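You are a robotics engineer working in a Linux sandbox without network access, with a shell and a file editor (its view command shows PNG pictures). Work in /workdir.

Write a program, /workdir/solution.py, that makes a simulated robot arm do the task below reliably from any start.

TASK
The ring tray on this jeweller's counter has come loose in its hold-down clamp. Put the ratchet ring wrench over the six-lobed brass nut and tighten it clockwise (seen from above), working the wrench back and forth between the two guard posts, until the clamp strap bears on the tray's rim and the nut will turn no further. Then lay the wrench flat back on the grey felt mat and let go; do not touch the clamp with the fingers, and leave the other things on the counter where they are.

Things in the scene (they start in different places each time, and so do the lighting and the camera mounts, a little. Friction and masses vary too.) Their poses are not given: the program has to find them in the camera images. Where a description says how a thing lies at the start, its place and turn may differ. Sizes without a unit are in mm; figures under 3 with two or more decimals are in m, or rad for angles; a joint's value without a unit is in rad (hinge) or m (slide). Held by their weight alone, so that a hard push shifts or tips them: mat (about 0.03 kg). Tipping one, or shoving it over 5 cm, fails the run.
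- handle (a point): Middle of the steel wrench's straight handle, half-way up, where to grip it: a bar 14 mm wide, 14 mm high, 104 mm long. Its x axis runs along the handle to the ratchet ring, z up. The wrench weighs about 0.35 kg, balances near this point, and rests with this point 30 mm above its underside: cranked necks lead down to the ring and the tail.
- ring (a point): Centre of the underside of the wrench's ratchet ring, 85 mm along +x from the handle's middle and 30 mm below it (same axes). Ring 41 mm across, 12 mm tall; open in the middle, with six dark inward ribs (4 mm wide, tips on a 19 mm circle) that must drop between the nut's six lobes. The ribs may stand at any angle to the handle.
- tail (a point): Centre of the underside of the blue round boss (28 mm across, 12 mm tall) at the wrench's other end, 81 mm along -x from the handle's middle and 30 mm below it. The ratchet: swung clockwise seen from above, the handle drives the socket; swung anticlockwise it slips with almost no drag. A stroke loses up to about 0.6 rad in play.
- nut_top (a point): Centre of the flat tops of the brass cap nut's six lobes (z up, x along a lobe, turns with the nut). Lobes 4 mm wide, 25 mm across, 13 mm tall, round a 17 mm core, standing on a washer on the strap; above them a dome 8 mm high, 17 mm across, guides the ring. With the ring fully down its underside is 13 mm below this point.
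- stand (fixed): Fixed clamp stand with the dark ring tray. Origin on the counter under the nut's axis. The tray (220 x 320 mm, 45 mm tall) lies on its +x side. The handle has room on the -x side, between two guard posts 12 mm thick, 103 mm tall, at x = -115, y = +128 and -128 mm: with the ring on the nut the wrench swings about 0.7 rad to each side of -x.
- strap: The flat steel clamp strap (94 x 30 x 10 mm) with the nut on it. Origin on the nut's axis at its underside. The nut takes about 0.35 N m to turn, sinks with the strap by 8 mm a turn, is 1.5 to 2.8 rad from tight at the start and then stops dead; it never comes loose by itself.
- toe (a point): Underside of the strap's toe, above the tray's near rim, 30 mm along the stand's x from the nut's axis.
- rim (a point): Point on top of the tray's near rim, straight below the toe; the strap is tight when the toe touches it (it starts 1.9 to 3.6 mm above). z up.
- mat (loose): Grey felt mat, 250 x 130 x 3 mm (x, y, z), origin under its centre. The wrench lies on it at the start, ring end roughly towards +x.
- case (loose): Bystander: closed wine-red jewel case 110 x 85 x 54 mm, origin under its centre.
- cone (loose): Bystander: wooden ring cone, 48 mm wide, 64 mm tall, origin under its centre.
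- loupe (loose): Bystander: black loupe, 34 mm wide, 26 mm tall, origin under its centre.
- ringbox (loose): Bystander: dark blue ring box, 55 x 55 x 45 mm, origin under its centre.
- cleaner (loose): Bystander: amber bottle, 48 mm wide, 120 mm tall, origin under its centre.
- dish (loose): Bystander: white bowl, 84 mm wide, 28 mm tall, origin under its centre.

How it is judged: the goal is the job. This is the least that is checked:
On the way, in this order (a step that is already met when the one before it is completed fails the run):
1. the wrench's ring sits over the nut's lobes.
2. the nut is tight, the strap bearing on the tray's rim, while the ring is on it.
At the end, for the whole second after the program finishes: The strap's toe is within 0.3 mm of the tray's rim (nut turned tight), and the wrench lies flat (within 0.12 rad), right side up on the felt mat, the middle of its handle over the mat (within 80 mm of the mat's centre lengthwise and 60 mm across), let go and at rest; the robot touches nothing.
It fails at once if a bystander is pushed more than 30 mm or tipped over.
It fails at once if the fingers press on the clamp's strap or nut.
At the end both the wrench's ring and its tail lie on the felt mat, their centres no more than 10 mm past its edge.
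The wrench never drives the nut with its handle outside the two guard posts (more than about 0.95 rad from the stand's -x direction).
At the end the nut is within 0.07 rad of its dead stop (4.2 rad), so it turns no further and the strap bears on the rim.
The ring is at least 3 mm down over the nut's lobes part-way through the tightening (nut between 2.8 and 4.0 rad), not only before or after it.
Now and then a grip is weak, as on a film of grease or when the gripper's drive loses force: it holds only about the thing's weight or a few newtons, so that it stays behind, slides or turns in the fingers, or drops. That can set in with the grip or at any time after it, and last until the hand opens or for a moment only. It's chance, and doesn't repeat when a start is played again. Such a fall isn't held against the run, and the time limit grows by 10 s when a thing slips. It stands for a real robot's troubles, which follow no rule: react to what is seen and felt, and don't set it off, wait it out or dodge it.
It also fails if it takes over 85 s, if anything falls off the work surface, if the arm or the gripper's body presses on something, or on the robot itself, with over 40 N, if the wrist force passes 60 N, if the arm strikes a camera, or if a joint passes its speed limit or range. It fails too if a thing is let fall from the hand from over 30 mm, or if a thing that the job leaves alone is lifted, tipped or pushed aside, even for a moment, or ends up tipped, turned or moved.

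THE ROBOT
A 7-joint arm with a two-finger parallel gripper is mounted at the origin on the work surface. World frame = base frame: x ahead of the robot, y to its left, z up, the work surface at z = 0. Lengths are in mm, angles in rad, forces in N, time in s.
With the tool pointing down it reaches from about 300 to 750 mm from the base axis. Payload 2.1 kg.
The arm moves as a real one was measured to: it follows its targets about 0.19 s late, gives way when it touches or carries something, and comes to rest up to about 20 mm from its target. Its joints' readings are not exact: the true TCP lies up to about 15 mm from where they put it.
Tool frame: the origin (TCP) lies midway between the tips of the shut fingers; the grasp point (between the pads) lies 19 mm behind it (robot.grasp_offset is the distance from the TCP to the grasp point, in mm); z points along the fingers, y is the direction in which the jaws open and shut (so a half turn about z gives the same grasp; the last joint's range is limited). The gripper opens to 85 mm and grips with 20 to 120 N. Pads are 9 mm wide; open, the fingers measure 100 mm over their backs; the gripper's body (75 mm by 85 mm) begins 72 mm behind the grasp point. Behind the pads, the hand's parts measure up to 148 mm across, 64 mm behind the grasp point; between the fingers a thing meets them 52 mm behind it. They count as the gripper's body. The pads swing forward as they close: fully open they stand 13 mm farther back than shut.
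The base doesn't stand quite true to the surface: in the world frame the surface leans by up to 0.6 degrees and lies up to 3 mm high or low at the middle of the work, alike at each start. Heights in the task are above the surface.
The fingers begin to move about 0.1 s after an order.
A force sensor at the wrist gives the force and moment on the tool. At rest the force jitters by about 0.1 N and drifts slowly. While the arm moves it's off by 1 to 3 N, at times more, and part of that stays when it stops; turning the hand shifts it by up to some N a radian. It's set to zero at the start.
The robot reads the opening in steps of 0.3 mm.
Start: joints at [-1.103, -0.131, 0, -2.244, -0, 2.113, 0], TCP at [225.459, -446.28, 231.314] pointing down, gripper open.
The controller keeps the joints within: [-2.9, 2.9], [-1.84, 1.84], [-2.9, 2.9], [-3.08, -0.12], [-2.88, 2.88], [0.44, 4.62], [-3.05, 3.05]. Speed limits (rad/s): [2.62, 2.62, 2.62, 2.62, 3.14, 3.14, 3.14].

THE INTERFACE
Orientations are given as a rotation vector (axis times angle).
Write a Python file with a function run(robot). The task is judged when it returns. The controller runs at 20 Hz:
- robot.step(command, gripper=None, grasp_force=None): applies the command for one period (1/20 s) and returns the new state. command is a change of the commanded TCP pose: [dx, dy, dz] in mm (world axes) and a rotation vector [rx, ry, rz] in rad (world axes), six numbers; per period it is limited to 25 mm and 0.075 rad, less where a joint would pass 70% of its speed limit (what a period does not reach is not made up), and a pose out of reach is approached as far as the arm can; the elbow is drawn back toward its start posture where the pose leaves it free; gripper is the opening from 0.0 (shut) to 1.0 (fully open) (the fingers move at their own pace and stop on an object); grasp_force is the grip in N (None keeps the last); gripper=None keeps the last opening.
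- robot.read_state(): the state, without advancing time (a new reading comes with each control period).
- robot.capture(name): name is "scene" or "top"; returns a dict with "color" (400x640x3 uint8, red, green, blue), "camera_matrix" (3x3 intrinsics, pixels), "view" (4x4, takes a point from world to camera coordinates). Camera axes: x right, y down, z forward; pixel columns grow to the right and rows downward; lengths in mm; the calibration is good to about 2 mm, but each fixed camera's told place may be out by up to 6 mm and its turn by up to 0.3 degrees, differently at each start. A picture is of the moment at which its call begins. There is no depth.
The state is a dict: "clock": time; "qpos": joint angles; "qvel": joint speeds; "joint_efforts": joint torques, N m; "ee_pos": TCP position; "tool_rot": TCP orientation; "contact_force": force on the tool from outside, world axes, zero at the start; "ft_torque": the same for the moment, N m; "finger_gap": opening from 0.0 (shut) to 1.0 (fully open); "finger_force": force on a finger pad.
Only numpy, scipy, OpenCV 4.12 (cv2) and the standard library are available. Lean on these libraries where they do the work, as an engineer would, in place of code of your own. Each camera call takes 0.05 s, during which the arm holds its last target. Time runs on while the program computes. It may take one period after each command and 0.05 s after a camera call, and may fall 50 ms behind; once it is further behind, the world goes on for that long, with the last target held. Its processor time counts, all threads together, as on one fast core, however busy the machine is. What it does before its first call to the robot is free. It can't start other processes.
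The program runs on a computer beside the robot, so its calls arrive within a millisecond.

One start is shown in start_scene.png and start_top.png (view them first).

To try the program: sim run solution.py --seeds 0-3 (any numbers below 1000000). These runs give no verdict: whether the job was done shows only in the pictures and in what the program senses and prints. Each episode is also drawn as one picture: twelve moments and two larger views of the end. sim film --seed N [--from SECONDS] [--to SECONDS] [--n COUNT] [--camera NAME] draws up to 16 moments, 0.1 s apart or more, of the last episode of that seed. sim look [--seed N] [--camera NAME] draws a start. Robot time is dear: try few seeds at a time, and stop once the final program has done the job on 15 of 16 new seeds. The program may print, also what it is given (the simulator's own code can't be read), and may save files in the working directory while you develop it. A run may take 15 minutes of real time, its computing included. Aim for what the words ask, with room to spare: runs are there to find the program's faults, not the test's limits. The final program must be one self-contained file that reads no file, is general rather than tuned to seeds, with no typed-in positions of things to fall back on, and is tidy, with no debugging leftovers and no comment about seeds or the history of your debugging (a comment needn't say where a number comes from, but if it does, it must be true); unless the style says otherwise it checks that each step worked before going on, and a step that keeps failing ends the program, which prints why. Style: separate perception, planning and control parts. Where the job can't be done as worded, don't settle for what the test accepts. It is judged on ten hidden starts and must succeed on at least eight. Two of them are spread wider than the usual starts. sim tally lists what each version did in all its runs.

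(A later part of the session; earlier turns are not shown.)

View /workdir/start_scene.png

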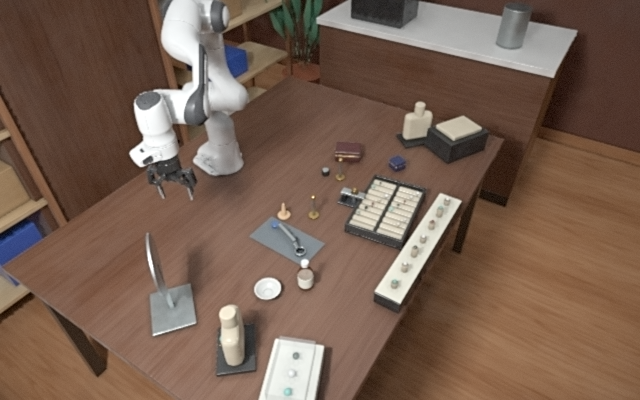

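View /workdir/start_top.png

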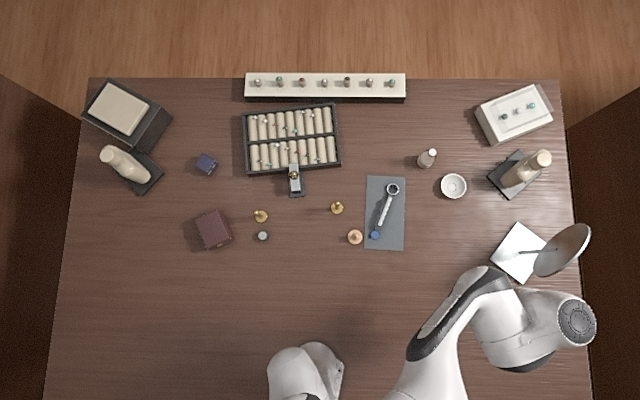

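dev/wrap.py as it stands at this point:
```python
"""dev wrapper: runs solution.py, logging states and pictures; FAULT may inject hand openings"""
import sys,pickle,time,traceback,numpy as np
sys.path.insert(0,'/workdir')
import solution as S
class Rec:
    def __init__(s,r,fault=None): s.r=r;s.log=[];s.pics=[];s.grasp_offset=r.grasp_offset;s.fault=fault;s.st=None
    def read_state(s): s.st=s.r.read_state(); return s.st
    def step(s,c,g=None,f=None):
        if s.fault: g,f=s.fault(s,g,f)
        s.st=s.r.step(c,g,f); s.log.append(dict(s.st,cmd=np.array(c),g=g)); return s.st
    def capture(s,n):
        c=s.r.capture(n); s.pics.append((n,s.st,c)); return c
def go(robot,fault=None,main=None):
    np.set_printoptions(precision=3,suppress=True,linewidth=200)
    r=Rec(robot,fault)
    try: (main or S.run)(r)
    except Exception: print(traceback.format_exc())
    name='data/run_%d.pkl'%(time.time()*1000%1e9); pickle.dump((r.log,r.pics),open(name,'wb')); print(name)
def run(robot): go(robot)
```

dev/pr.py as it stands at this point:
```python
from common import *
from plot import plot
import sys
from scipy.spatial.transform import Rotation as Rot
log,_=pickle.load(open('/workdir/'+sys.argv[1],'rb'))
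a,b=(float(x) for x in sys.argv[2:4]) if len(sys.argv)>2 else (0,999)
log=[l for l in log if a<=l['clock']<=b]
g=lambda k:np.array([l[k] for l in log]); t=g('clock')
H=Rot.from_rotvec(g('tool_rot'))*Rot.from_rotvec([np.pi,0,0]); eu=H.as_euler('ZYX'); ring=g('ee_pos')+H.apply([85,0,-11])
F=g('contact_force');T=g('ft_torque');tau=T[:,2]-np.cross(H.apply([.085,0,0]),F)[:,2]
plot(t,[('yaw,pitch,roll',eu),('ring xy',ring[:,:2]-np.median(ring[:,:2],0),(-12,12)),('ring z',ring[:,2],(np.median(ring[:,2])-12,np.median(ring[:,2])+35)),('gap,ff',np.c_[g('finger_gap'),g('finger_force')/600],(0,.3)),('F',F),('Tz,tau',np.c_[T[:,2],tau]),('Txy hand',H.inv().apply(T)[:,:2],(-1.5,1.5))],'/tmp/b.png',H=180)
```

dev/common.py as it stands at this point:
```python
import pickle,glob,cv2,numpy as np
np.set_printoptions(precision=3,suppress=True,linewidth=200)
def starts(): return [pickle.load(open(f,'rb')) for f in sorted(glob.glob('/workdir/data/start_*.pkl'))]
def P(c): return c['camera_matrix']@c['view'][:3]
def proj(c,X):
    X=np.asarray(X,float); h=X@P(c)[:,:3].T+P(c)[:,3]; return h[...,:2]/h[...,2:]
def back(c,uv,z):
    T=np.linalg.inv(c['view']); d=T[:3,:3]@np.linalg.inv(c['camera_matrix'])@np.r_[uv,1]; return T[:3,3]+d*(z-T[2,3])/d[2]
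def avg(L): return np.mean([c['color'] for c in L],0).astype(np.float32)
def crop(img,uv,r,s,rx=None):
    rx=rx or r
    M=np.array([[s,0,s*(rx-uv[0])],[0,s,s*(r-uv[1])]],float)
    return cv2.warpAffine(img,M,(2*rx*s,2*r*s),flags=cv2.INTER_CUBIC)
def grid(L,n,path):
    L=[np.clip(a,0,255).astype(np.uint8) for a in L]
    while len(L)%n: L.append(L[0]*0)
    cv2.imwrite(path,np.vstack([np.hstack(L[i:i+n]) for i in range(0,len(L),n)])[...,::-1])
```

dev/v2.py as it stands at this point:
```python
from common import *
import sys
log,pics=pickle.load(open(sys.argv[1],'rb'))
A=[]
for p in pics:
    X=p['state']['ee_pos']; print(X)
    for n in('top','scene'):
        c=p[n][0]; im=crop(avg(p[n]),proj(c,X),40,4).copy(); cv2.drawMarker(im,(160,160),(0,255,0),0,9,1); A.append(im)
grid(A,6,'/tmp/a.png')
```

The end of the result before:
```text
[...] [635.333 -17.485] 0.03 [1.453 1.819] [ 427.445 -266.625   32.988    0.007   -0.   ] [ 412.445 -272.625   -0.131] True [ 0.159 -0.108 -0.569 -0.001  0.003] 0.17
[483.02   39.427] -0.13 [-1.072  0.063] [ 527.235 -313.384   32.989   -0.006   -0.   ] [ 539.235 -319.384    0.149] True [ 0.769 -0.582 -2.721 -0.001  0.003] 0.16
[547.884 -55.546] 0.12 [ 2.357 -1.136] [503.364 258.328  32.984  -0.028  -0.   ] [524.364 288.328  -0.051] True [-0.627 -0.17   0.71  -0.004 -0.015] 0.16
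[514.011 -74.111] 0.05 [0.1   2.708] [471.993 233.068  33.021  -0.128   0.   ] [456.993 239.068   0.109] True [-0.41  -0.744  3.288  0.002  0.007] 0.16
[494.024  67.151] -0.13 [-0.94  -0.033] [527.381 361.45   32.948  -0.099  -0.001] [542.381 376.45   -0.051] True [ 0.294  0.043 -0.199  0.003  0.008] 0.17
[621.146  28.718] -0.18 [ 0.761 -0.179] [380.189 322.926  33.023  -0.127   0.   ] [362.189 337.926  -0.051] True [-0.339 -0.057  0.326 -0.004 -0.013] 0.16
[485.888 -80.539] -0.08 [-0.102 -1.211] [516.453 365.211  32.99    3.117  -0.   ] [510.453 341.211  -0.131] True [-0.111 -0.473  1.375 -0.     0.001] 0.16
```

```bash
cd /workdir; sim run dev/wrap.py --seeds 7-8
```

```text
seed 7: ran (50.03 s, 0.18 s of it while the program computed)
  peaks (forces smoothed over 0.04 s; joint_speed as a share of its limit): {'wrist_N': 9.46, 'joint_speed': 0.38}
  printed:
      6.4 s  grasped [ 0.     0.    -7.954  0.    -0.324 17.156 -0.   ]
     10.4 s  moved [-0.621  0.8    0.154 -0.    -5.929  1.199  0.049]
     10.4 s  0.50 [-3.875 -0.228 -7.127 -0.007 -3.084 17.296  0.017]
     12.0 s  top [(0.62, array([-0.274,  1.685,  0.166]))]
     12.0 s  [-4.744  0.999 -7.527 -0.005 -2.383 16.915  0.018]
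     13.9 s  moved [ 0.029 -0.051  0.016  0.001 -0.528 -0.528  0.029]
     13.9 s  0.44 [-5.212  0.893 -7.461 -0.007 -2.055 16.632  0.026]
     17.8 s  lowered [ 1.075 -0.193 -1.394]
     20.2 s  stroke False 0.55 at -0.56 [ 0.312  3.591 -7.913]
     21.1 s  moved [ 1.003  0.425  0.087  0.    -9.447  5.669 -0.141]
     24.4 s  stroke False 0.73 at -0.56 [  0.388   3.192 -15.457]
     25.3 s  unseen
     28.6 s  stroke False 0.73 at -0.56 [  0.365   3.23  -16.426]
     29.5 s  unseen
     32.8 s  stroke False 0.72 at -0.55 [ -0.325   2.328 -17.305]
     33.7 s  unseen
     35.7 s  stroke True 0.17 at 0.08 [  0.239  -1.697 -17.497]
     36.1 s  moved [-2.932 -1.166 -0.118 -0.002 49.613  6.453  0.683]
     38.1 s  stroke True 0.17 at 0.08 [  0.329  -1.812 -17.235]
     38.7 s  backed [  0.618  -0.126 -17.1  ]
     40.6 s  moved [ 0.127  0.057  0.016 -0.    -1.145  1.487  0.009]
     45.7 s  down [ 508.97  -416.474   33.075    0.11    -0.003]
     48.6 s  [ 513.356 -412.106   33.05     0.116    0.001] [ 512.293 -418.009    3.       0.109    0.   ] True
    data/run_219961665.pkl
seed 8: ran (40.43 s, 0.18 s of it while the program computed)
  peaks (forces smoothed over 0.04 s; joint_speed as a share of its limit): {'wrist_N': 12.04, 'joint_speed': 0.37}
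  printed:
      6.0 s  grasped [ 0.001  0.    -7.095  0.    -0.932 16.183  0.001]
      9.1 s  moved [ 0.618 -0.735  0.282  0.     2.435  2.219  0.002]
      9.1 s  0.24 [ 0.468  2.182 -6.807 -0.    -0.053 16.232  0.002]
     10.6 s  top [(0.73, array([-0.547,  1.022,  0.018]))]
     10.6 s  [-0.22   2.97  -7.354  0.001  0.272 16.08   0.002]
     12.4 s  moved [ 0.11  -0.039  0.041  0.001 -1.1   -0.155  0.001]
     12.4 s  0.44 [-0.403  2.695 -7.039  0.002  0.353 15.857  0.003]
     17.1 s  lowered [  0.464  -0.197 -13.744]
     19.4 s  stroke False 0.78 at -0.55 [  0.108   2.682 -14.334]
     20.3 s  moved [-5.02  -4.113  0.357  0.013 62.721  4.476  0.301]
     23.6 s  stroke False 0.75 at -0.56 [ -0.074   2.762 -15.672]
     24.5 s  moved [-4.3   -3.622  0.33   0.012 62.582  4.398  0.289]
     27.2 s  stroke True 0.47 at -0.28 [ -0.073  -0.877 -15.112]
     27.9 s  moved [-3.968 -3.536  0.391  0.013 61.913  5.612  0.266]
     29.9 s  stroke True 0.12 at 0.12 [  1.278  -1.917 -16.158]
     30.5 s  backed [  1.764  -1.38  -14.036]
     32.4 s  moved [-0.035 -0.186  0.093  0.002 -0.244  2.734  0.016]
     36.3 s  down [ 410.381 -272.239   32.919   -0.128   -0.   ]
     39.0 s  [ 411.17  -272.371   32.995   -0.132   -0.   ] [ 412.445 -272.625    3.      -0.131    0.   ] True
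    data/run_219953836.pkl
seed 7 drawn, picture: /workdir/pics/film_21_7.png
seed 8 drawn, picture: /workdir/pics/film_21_8.png
2 run
```

```bash
cd /workdir/dev; python3 pr.py data/run_219961665.pkl 13 41; cat > vp.py <<'E'
from common import *
import sys
log,pics=pickle.load(open('/workdir/'+sys.argv[1],'rb'))
A=[];last=None
for n,s,c in pics:
    if (n,s['clock'])==last: continue
    last=(n,s['clock']); X=s['ee_pos']
    if X[2]>215: im=cv2.resize(c['color'][60:340,180:460],(320,320))
    else: im=crop(c['color'],proj(c,X),40,4).copy()
    cv2.putText(im,'%.1f'%s['clock'],(3,15),0,.5,(0,255,0)); A.append(im)
grid(A,6,'/tmp/a.png')
E
python3 vp.py data/run_219961665.pkl
```

View /tmp/b.png

View /tmp/a.png

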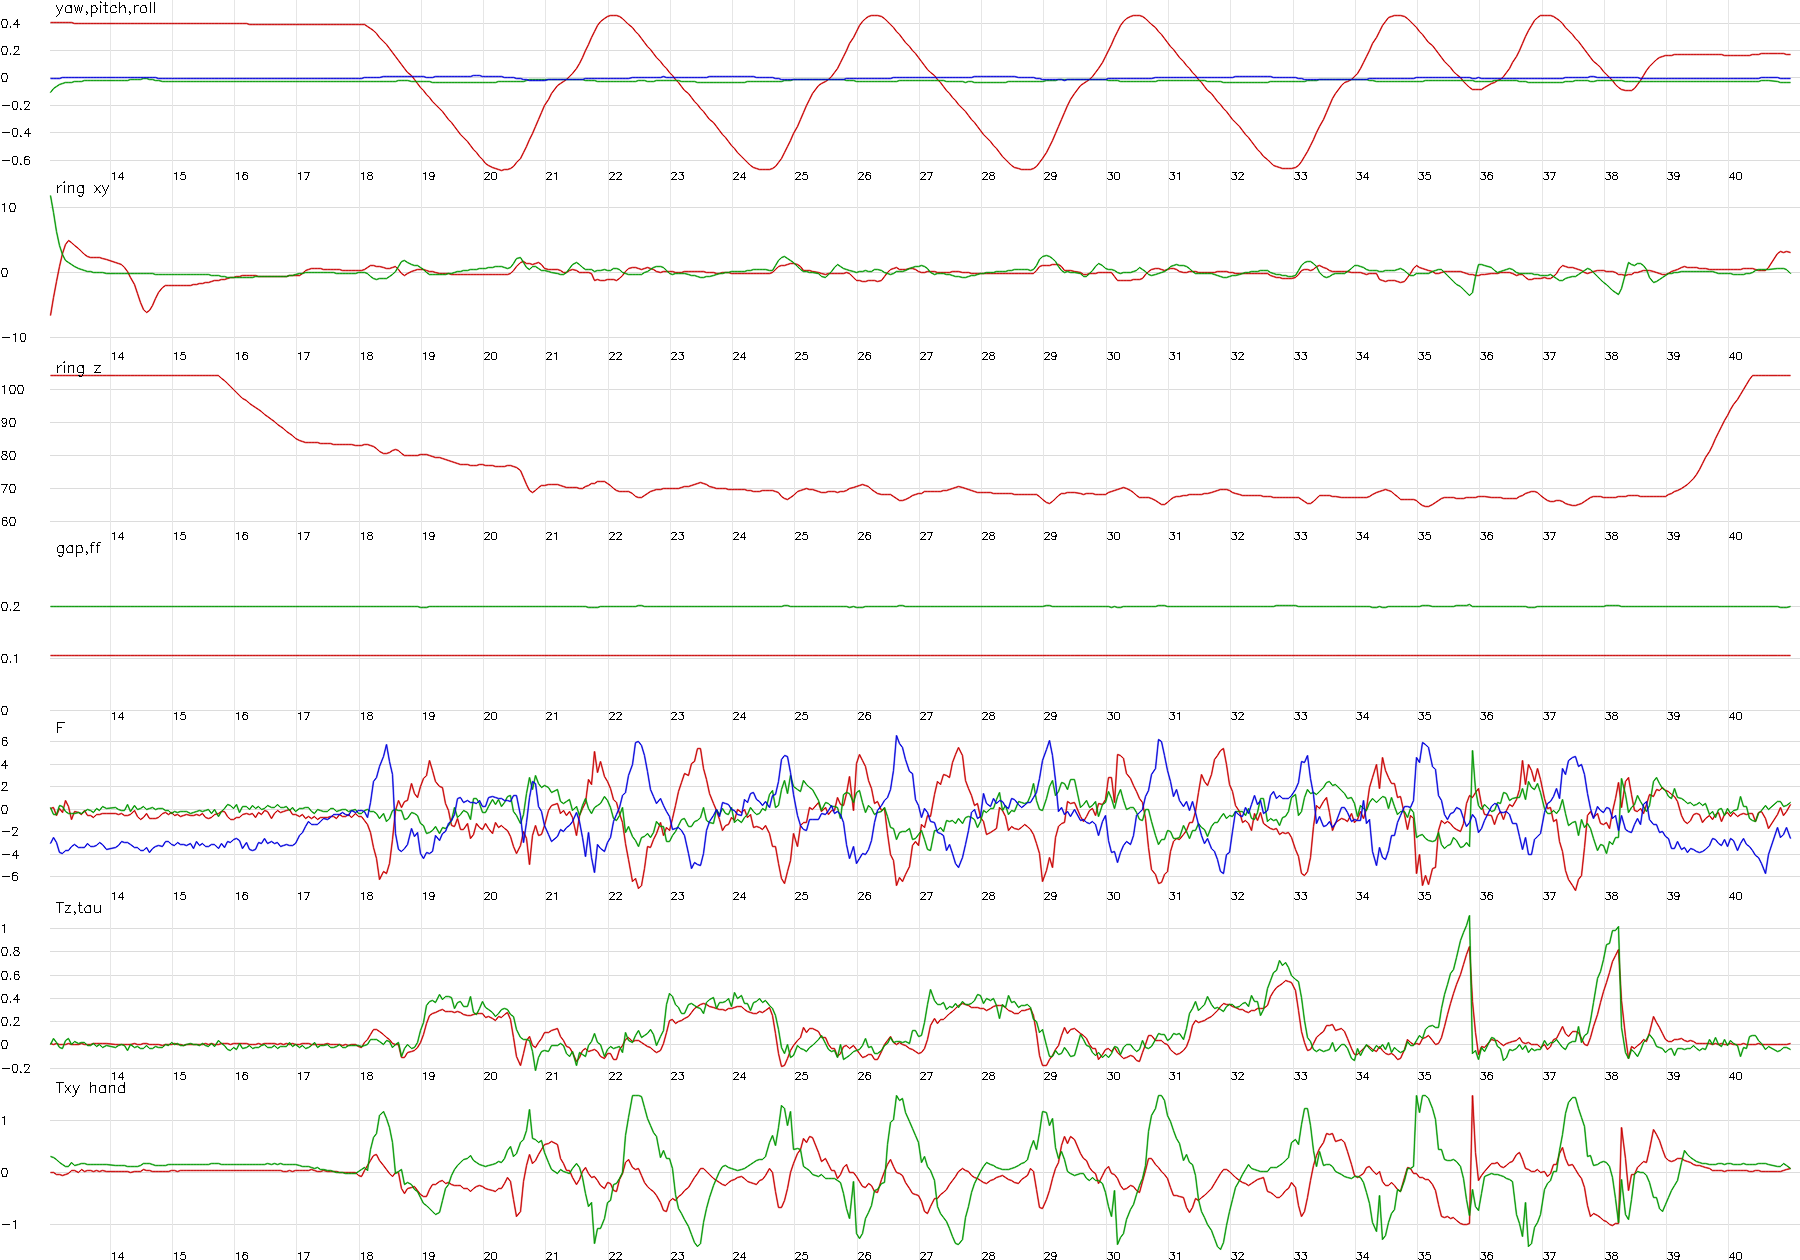

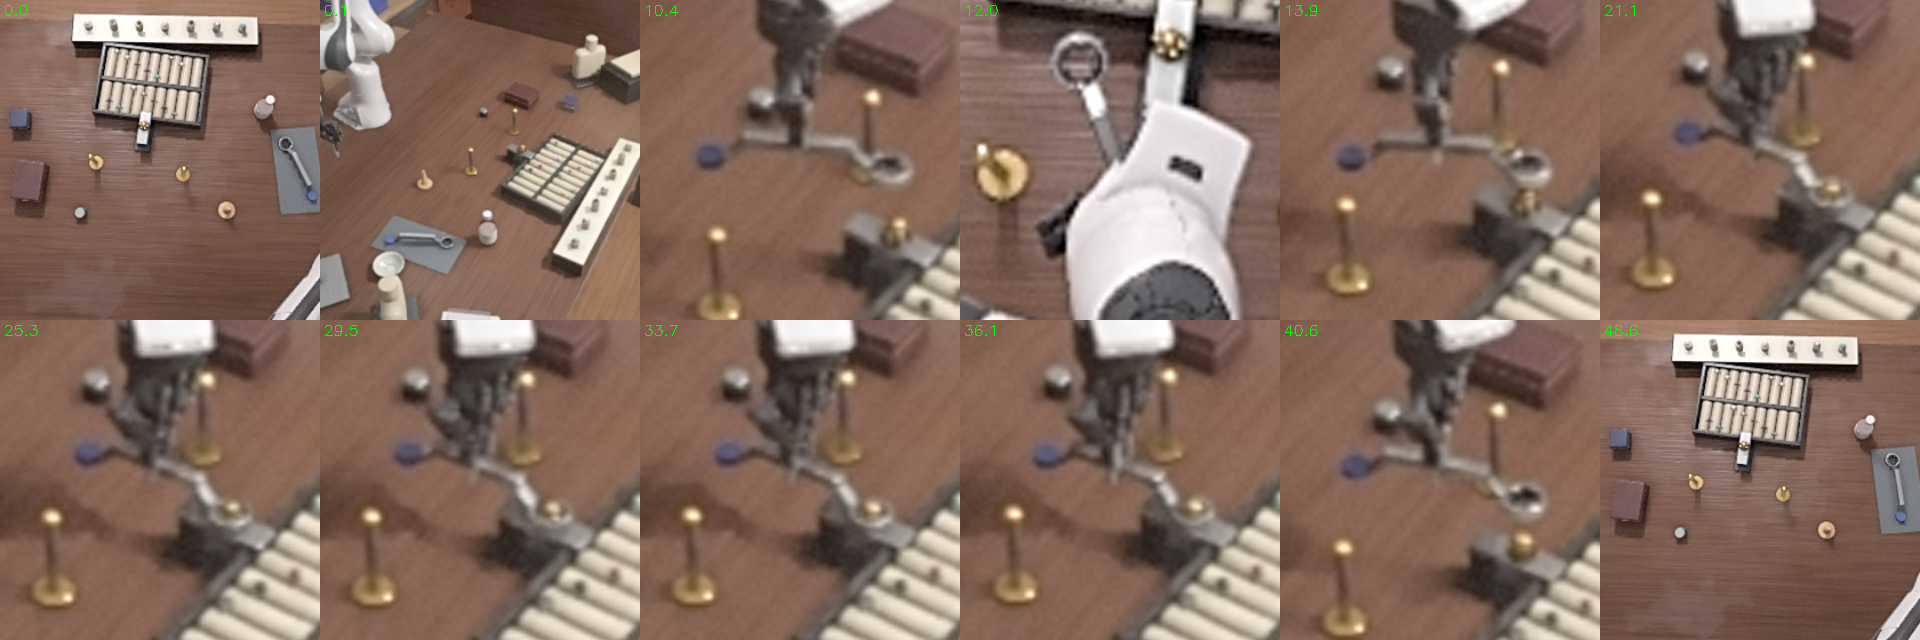

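```bash
cd /workdir; cat > dev/e_nut.py <<'E'
import sys; sys.path.insert(0,'/workdir/dev')
from wrap import *
def main(r):
    j=S.Job(r); j.pick_up(); j.seat(); a=j.arm
    j.ring.drive(j.stand.yaw-.6,.55); j.ring.swing(j.stand.yaw+.6,1); j.ring.drive(j.stand.yaw-.3,.55); j.ring.swing(j.stand.yaw+.1,1)
    for i in range(10): j.ring.tick(a.target[3])
    j.look('scene',1); a.take_stock(); a.release(); j.look('scene',1); a.stay(1); j.look('scene',1)
    a.rise_to(200); j.look('scene',1); a.move(j.home,250); top,_=j.look('top',2); a.stay(.05); sc,_=j.look('scene',2)
    e=S.find_wrench_ends(top); print(e,j.stand)
    if e: print(S.propped_wrench(top,sc,e))
def run(robot): go(robot,None,main)
E
cat > dev/e_drop.py <<'E'
import sys; sys.path.insert(0,'/workdir/dev')
from wrap import *
def main(r):
    j=S.Job(r); j.pick_up(); a=j.arm
    P=S.path(a.target,S.carry_pose(j.hold,S.RING,np.r_[j.stand.nut[:2],S.CARRY_HEIGHT],j.stand.yaw+.5),180)
    u=np.random.default_rng().uniform(0.15,1); print('u',u); a.carrying=False
    for i,p in enumerate(P):
        if i>=u*(len(P)-1)-1: a.opening=0.2
        a.tick(p)
    a.stay(.3); a.rise_to(200); a.move(j.home,300); top,_=j.look('top',2); a.stay(.05); sc,_=j.look('scene',2)
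    e=S.find_wrench_ends(top); print(e,j.stand)
    if e: print(S.propped_wrench(top,sc,e))
def run(robot): go(robot,None,main)
E
sim run dev/e_nut.py --seeds 8; sim run dev/e_drop.py --seeds 0-5 | grep -v -e moved -e peaks
```

```text
seed 8: ran (30.4 s, 0.2 s of it while the program computed)
  peaks (forces smoothed over 0.04 s; joint_speed as a share of its limit): {'wrist_N': 12.05, 'joint_speed': 0.37}
  printed:
      6.0 s  grasped [ 0.001  0.    -7.095  0.    -0.934 16.182  0.001]
      9.1 s  moved [ 0.628 -0.763  0.286  0.     2.373  2.248  0.002]
      9.1 s  0.24 [ 0.437  2.14  -6.787 -0.    -0.07  16.235  0.002]
     10.6 s  top [(0.74, array([-0.531,  1.084,  0.036]))]
     10.6 s  [-0.264  2.962 -7.332  0.001  0.285 16.063  0.002]
     12.4 s  moved [ 0.118 -0.04   0.038  0.001 -1.    -0.4    0.004]
     12.4 s  0.45 [-0.413  2.717 -7.124  0.002  0.351 15.824  0.004]
     17.1 s  lowered [  0.44   -0.21  -13.944]
    (array([649.995, -17.371,  15.   ]), array([480.132, -33.468,  15.   ])) Stand(nut=array([635.333, -17.485,  72.5  ]), yaw=np.float64(0.03081574258283304))
    [564.237 -25.496  35.892   0.095  -0.004]
    data/run_220024116.pkl
seed 8 drawn, picture: /workdir/pics/film_22_8.png
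1 run
seed 0: ran (17.53 s, 0.18 s of it while the program computed)
  printed:
      9.5 s  grasped [  0.     -0.    -10.024   0.      0.835  18.241   0.   ]
    u 0.7986897282856894
    (array([446.003, 227.628,  15.   ]), array([445.489,  58.724,  15.   ])) Stand(nut=array([527.021,  75.277,  72.5  ]), yaw=np.float64(0.18605152152786086))
    [446.363 143.087  29.262   1.572  -0.005]
    data/run_220043387.pkl
seed 1: ran (15.82 s, 0.17 s of it while the program computed)
  printed:
      6.8 s  grasped [ 0.     0.    -7.294  0.    -0.042 17.273  0.001]
    u 0.8270248476437646
    (array([ 412.951, -218.649,   15.   ]), array([ 569.809, -174.1  ,   15.   ])) Stand(nut=array([520.984,  91.647,  72.5  ]), yaw=np.float64(-0.01540123623865064))
    [ 495.473 -196.582   27.381   -2.874   -0.018]
    data/run_220046349.pkl
seed 2: ran (16.62 s, 0.17 s of it while the program computed)
  printed:
      7.3 s  grasped [-0.     0.    -6.919  0.     0.696 17.997  0.   ]
    u 0.2732790982109079
    (array([ 433.836, -207.104,   15.   ]), array([ 575.282, -119.473,   15.   ])) Stand(nut=array([537.189,  28.353,  72.5  ]), yaw=np.float64(-0.1639900036314721))
    [ 498.807 -163.021   54.837   -2.552    0.241]
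    data/run_220043820.pkl
seed 3: ran (9.07 s, 0.12 s of it while the program computed)
  printed:
      7.1 s  grasped [ 0.    -0.    -7.122  0.     0.962 16.657 -0.002]
    Traceback (most recent call last):
      File "/workdir/dev/wrap.py", line 16, in go
        try: (main or S.run)(r)
             ~~~~~~~~~~~~~~~^^^
      File "/workdir/dev/e_drop.py", line 4, in main
        j=S.Job(r); j.pick_up(); a=j.arm
                    ~~~~~~~~~^^
      File "/workdir/solution.py", line 706, in pick_up
        arm.rise_to(arm.target[2] + CARRY_HEIGHT, 120)
        ~~~~~~~~~~~^^^^^^^^^^^^^^^^^^^^^^^^^^^^^^^^^^^
      File "/workdir/solution.py", line 549, in rise_to
        self.move(np.r_[self.target[:2], height, self.target[3:]], speed)
        ~~~~~~~~~^^^^^^^^^^^^^^^^^^^^^^^^^^^^^^^^^^^^^^^^^^^^^^^^^^^^^^^^
      File "/workdir/solution.py", line 541, in move
        self.tick(pose)
        ~~~~~~~~~^^^^^^
      File "/workdir/solution.py", line 526, in tick
        raise Setback("the wrench slipped out of the fingers")
    solution.Setback: the wrench slipped out of the fingers
    
    data/run_220043206.pkl
seed 4: ran (16.39 s, 0.19 s of it while the program computed)
  printed:
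      8.8 s  grasped [ -0.     -0.    -10.097   0.     -0.676  18.048  -0.   ]
    u 0.6980898941433217
    (array([634.082,  48.653,  15.   ]), array([471.993,  16.289,  15.   ])) Stand(nut=array([634.962,  -3.399,  72.5  ]), yaw=np.float64(-0.1987849071935175))
    None
    data/run_220058332.pkl
seed 5: ran (16.54 s, 0.19 s of it while the program computed)
  printed:
      8.7 s  grasped [ -0.      0.    -10.008   0.     -0.618  17.904   0.   ]
    u 0.6090013602743926
    None Stand(nut=array([531.993, -42.292,  72.5  ]), yaw=np.float64(0.07804312378912925))
    data/run_220058409.pkl
seed 0 drawn, picture: /workdir/pics/film_28_0.png
seed 1 drawn, picture: /workdir/pics/film_28_1.png
seed 2 drawn, picture: /workdir/pics/film_28_2.png
seed 3 drawn, picture: /workdir/pics/film_28_3.png
seed 4 drawn, picture: /workdir/pics/film_28_4.png
seed 5 drawn, picture: /workdir/pics/film_28_5.png
6 run
```

```bash
cd /workdir/dev; python3 vp.py data/run_220024116.pkl; cat > v4.py <<'E'
from common import *
import sys
A=[]
for f in sys.argv[1:]:
    log,pics=pickle.load(open('/workdir/data/run_%s.pkl'%f,'rb'))
    for n,i,s in (('top',-3,3),('scene',-1,3)):
        c=pics[i][2]; A.append(crop(c['color'],proj(c,[500,0,30]),70,s,105))
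grid(A,4 if len(A)<5 else 4,'/tmp/c.png')
E
python3 v4.py 220043387 220046349 220043820 220058332 220058409 220024116; python3 pr.py data/run_220043206.pkl 5 10
```

View /tmp/a.png

View /tmp/c.png

View /tmp/b.png

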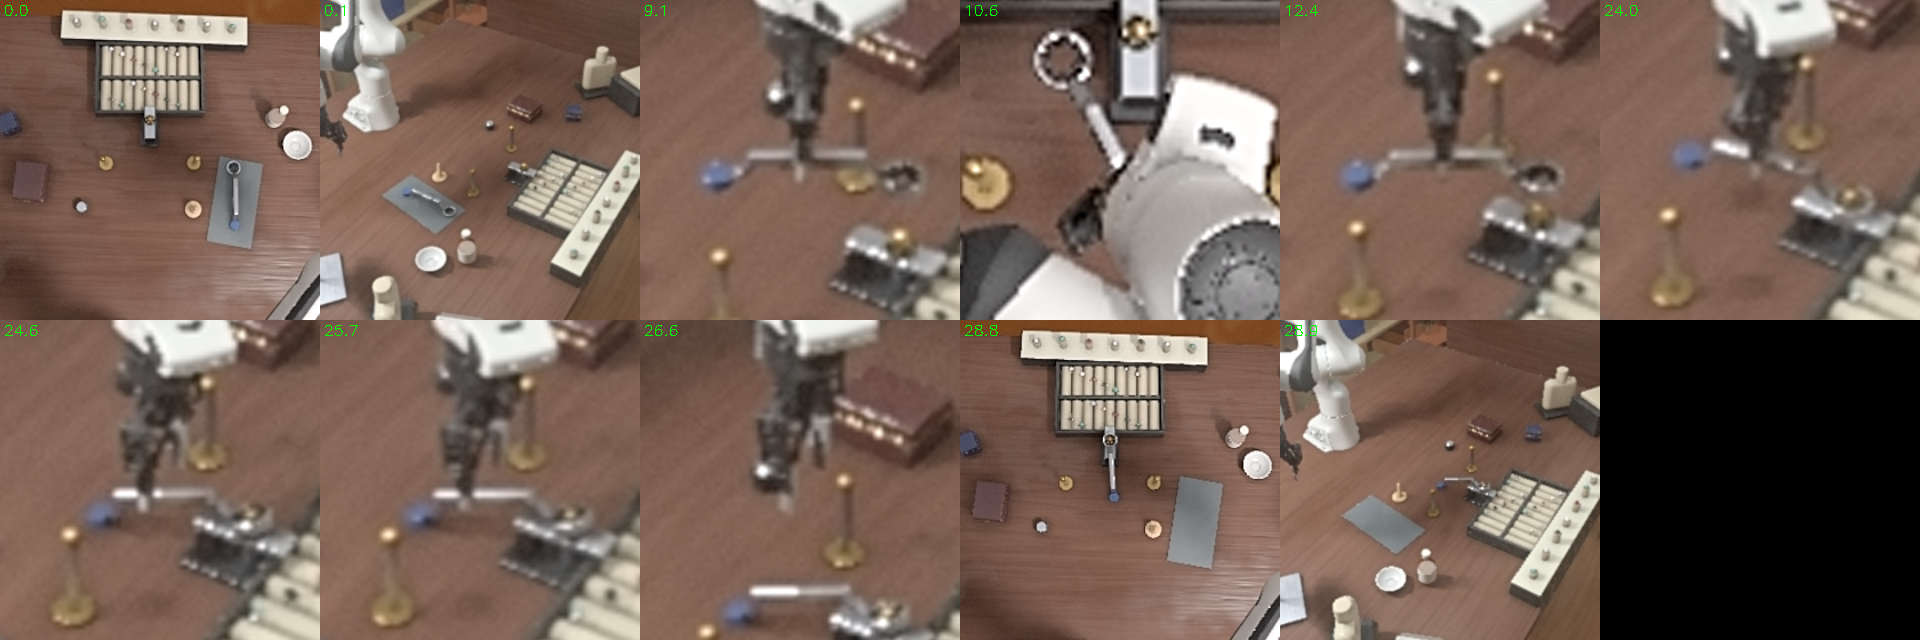

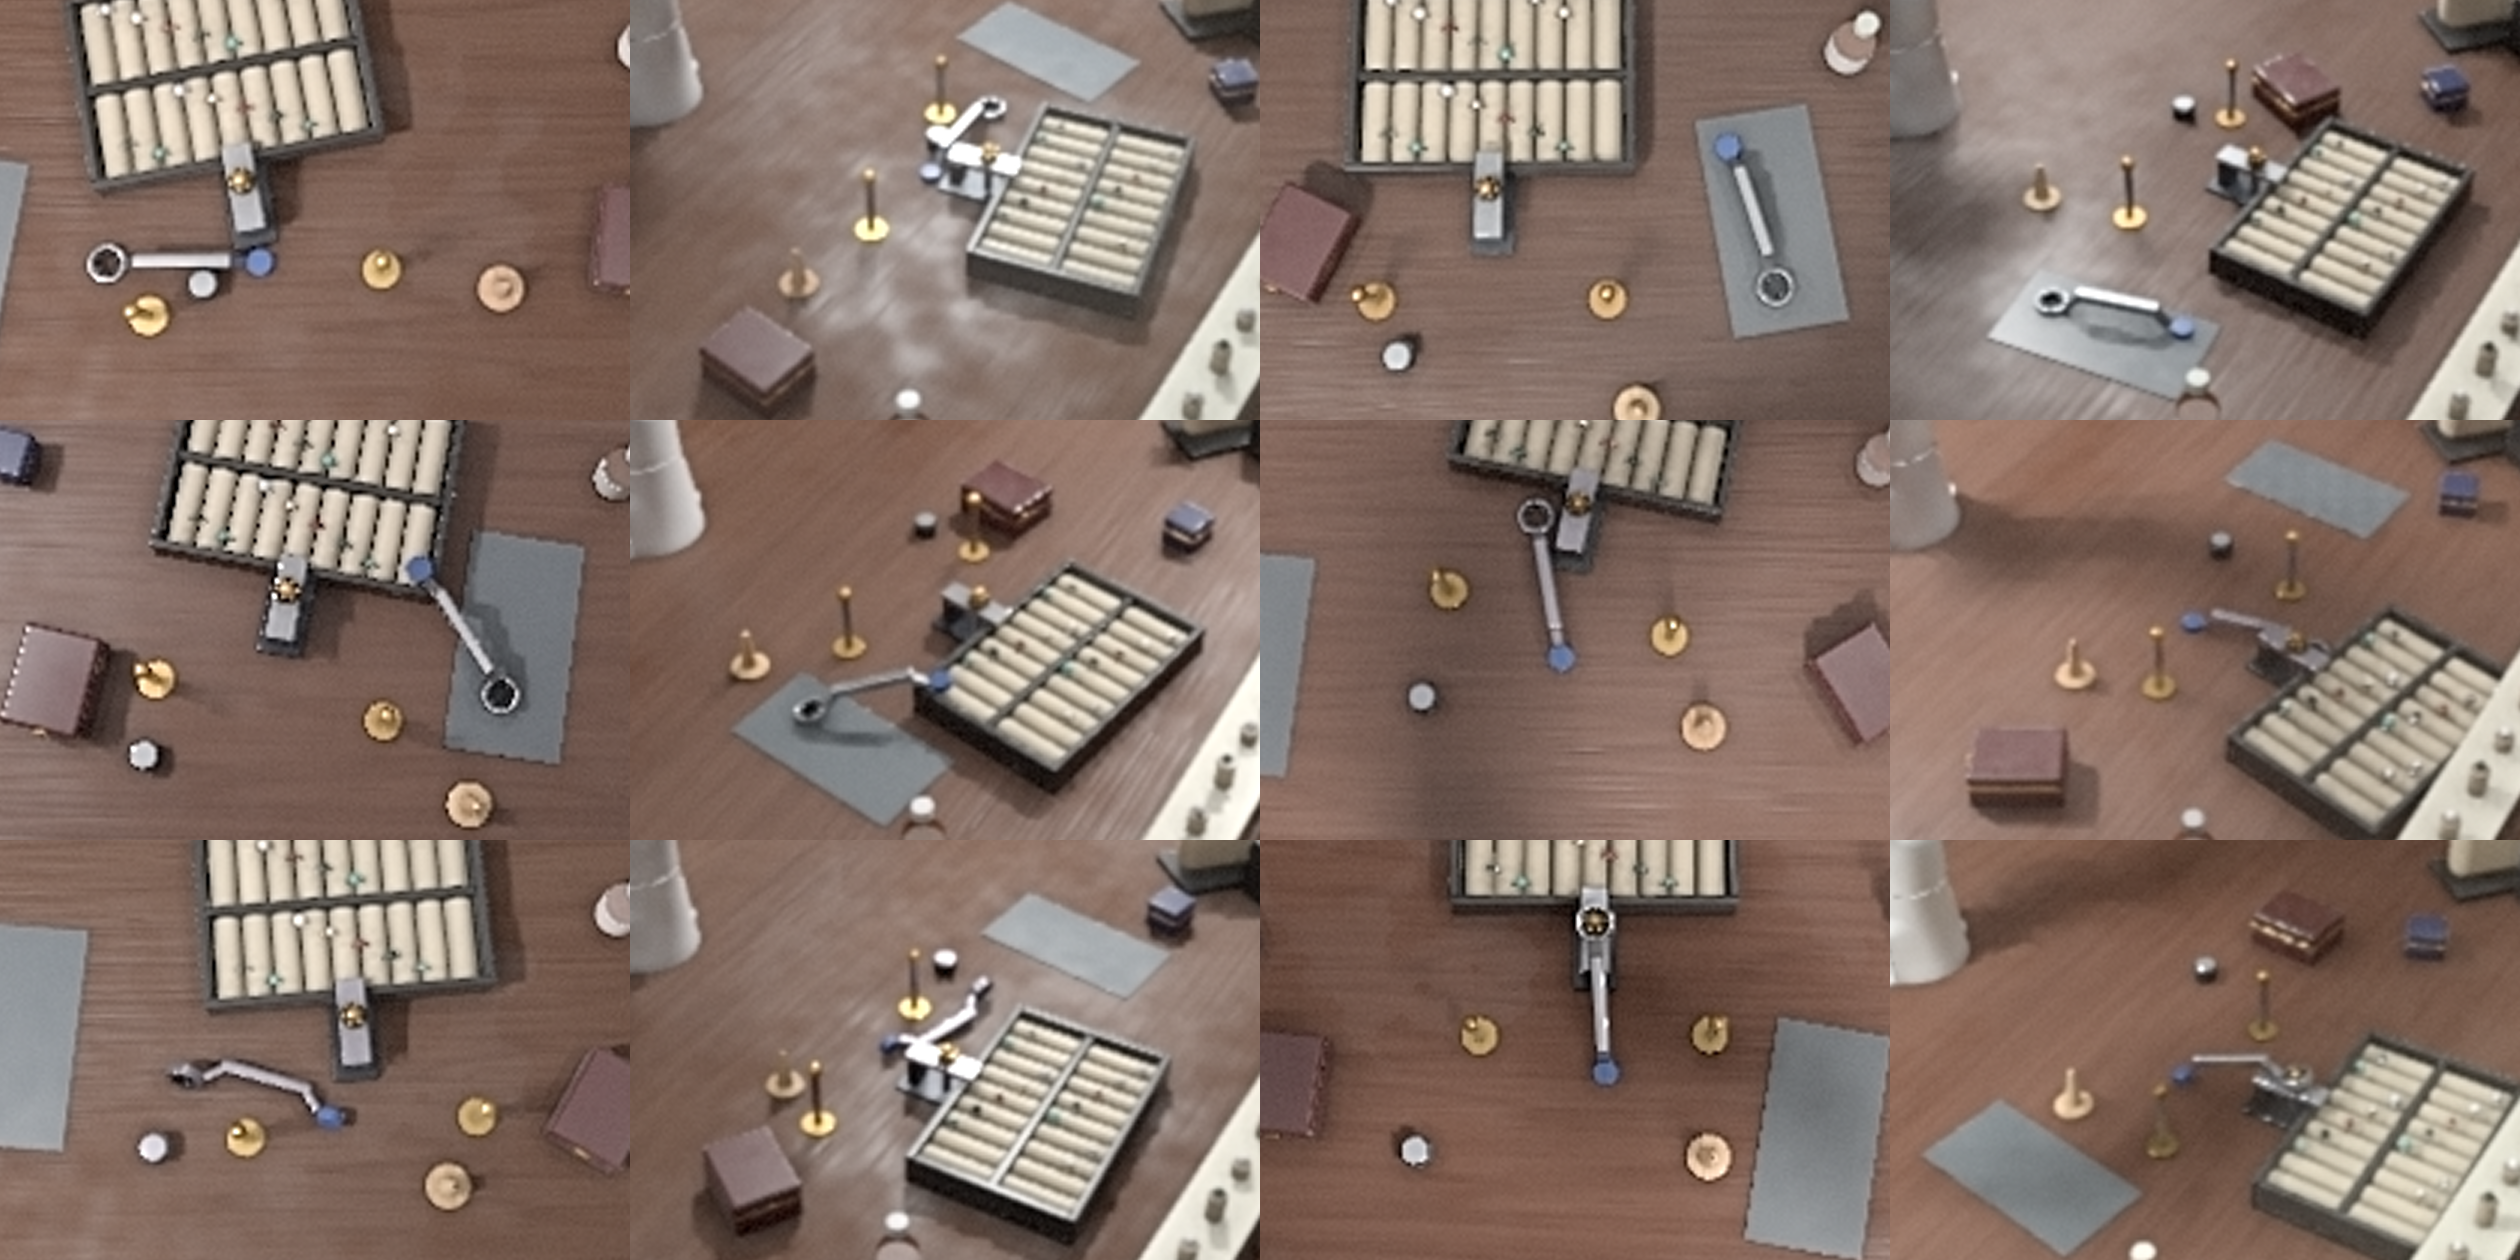

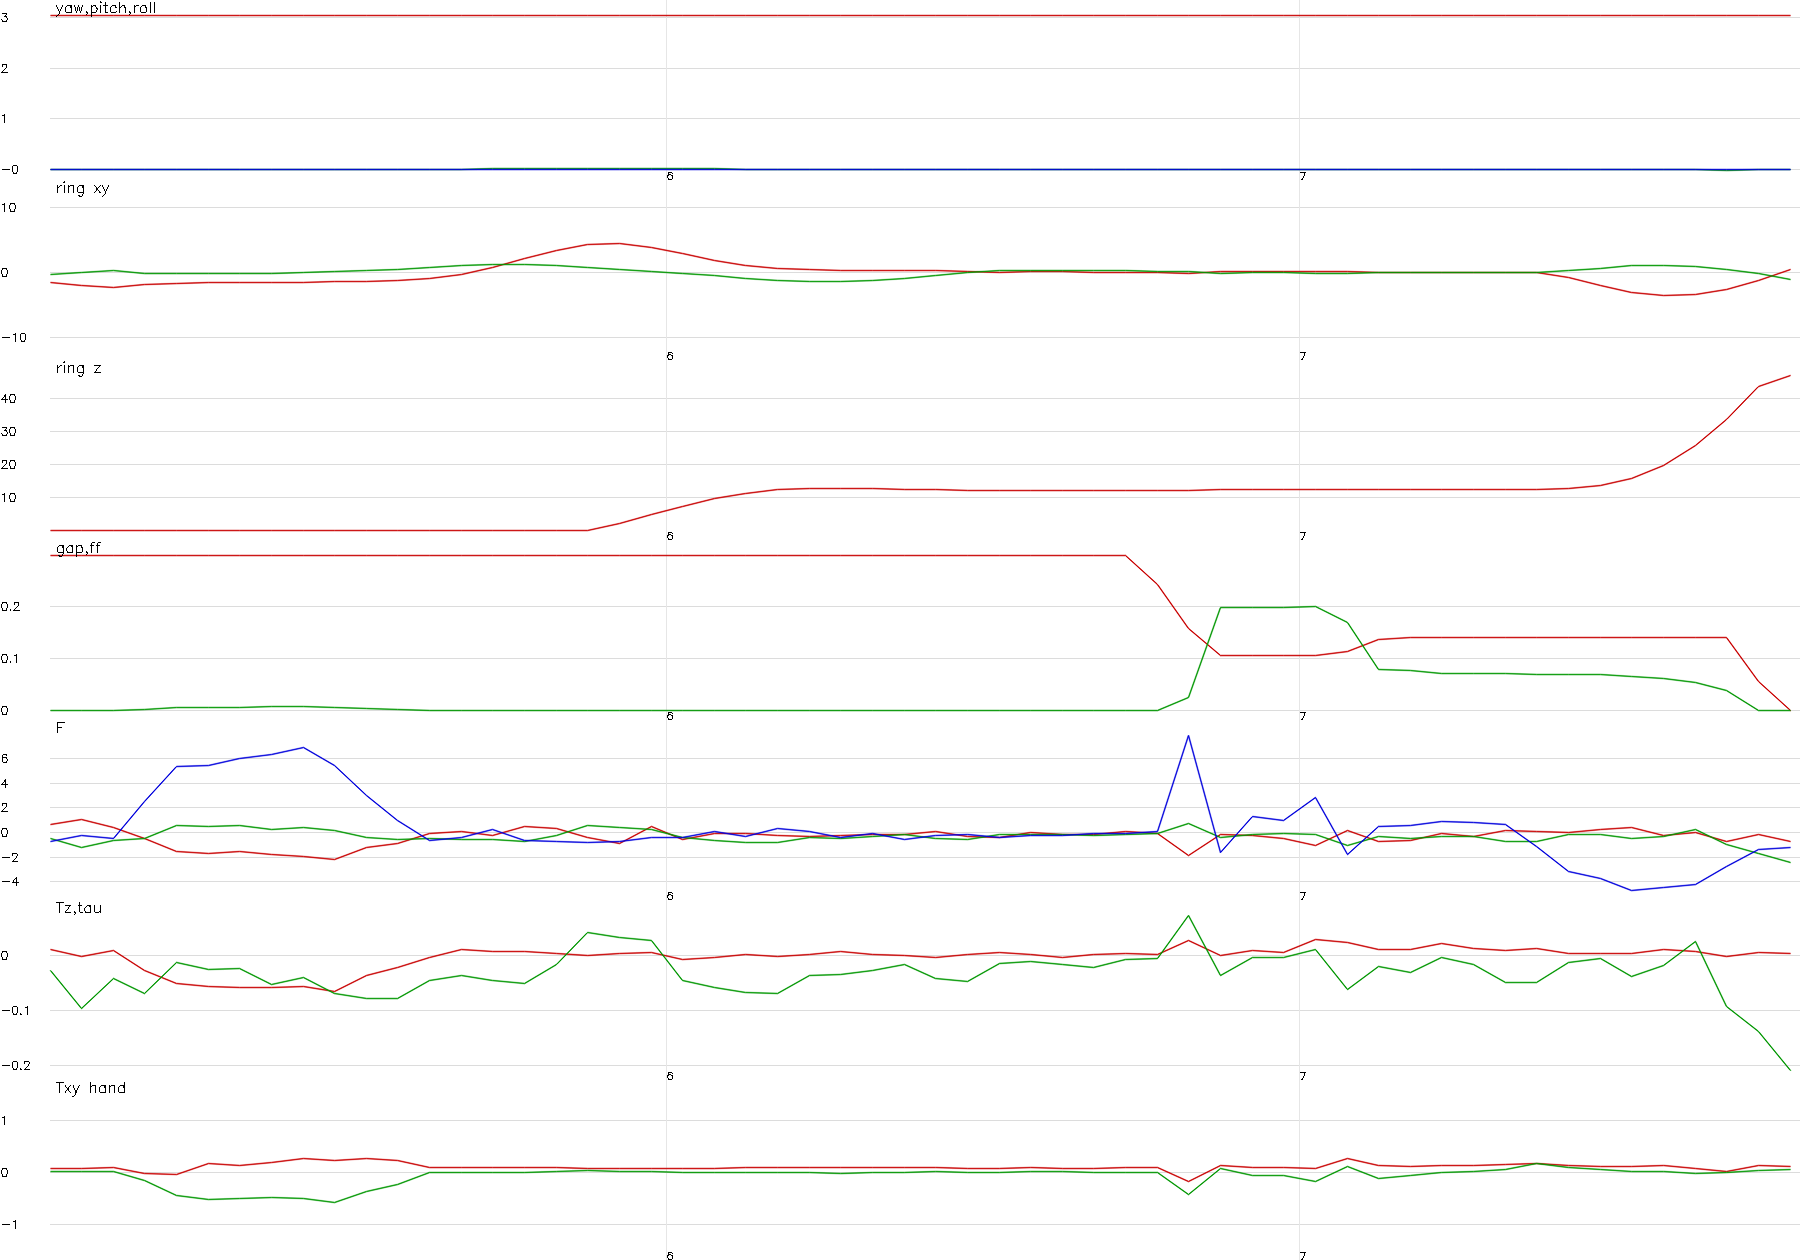

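```bash
cd /workdir/dev; python3 pr.py data/run_220046349.pkl 5 12; python3 - <<'E'
from common import *
log,_=pickle.load(open('../data/exp2.pkl','rb'))
for l in log:
    if 7.6<l['clock']<8.0: print(l['clock'],l['finger_gap'],l['finger_force'],l['contact_force'])
E
```

View /tmp/b.png

```text
7.65 0.1176814988290398 99.40751369314967 [ 0.07   0.53  -3.335]
7.7 0.1176814988290398 99.39352828252595 [-0.179  0.495 -2.743]
7.75 0.1176814988290398 98.54126270423876 [-0.032  0.418 -3.233]
7.8 0.12552693208430912 82.72304718353553 [-0.125  0.477 -2.53 ]
7.85 0.10983606557377049 104.7640740335919 [-0.902  0.524 -3.96 ]
7.9 0.10983606557377049 104.74052735022269 [-0.316  0.372 -3.304]
7.95 0.10983606557377049 104.70321514760144 [-0.694  0.191 -3.198]
```

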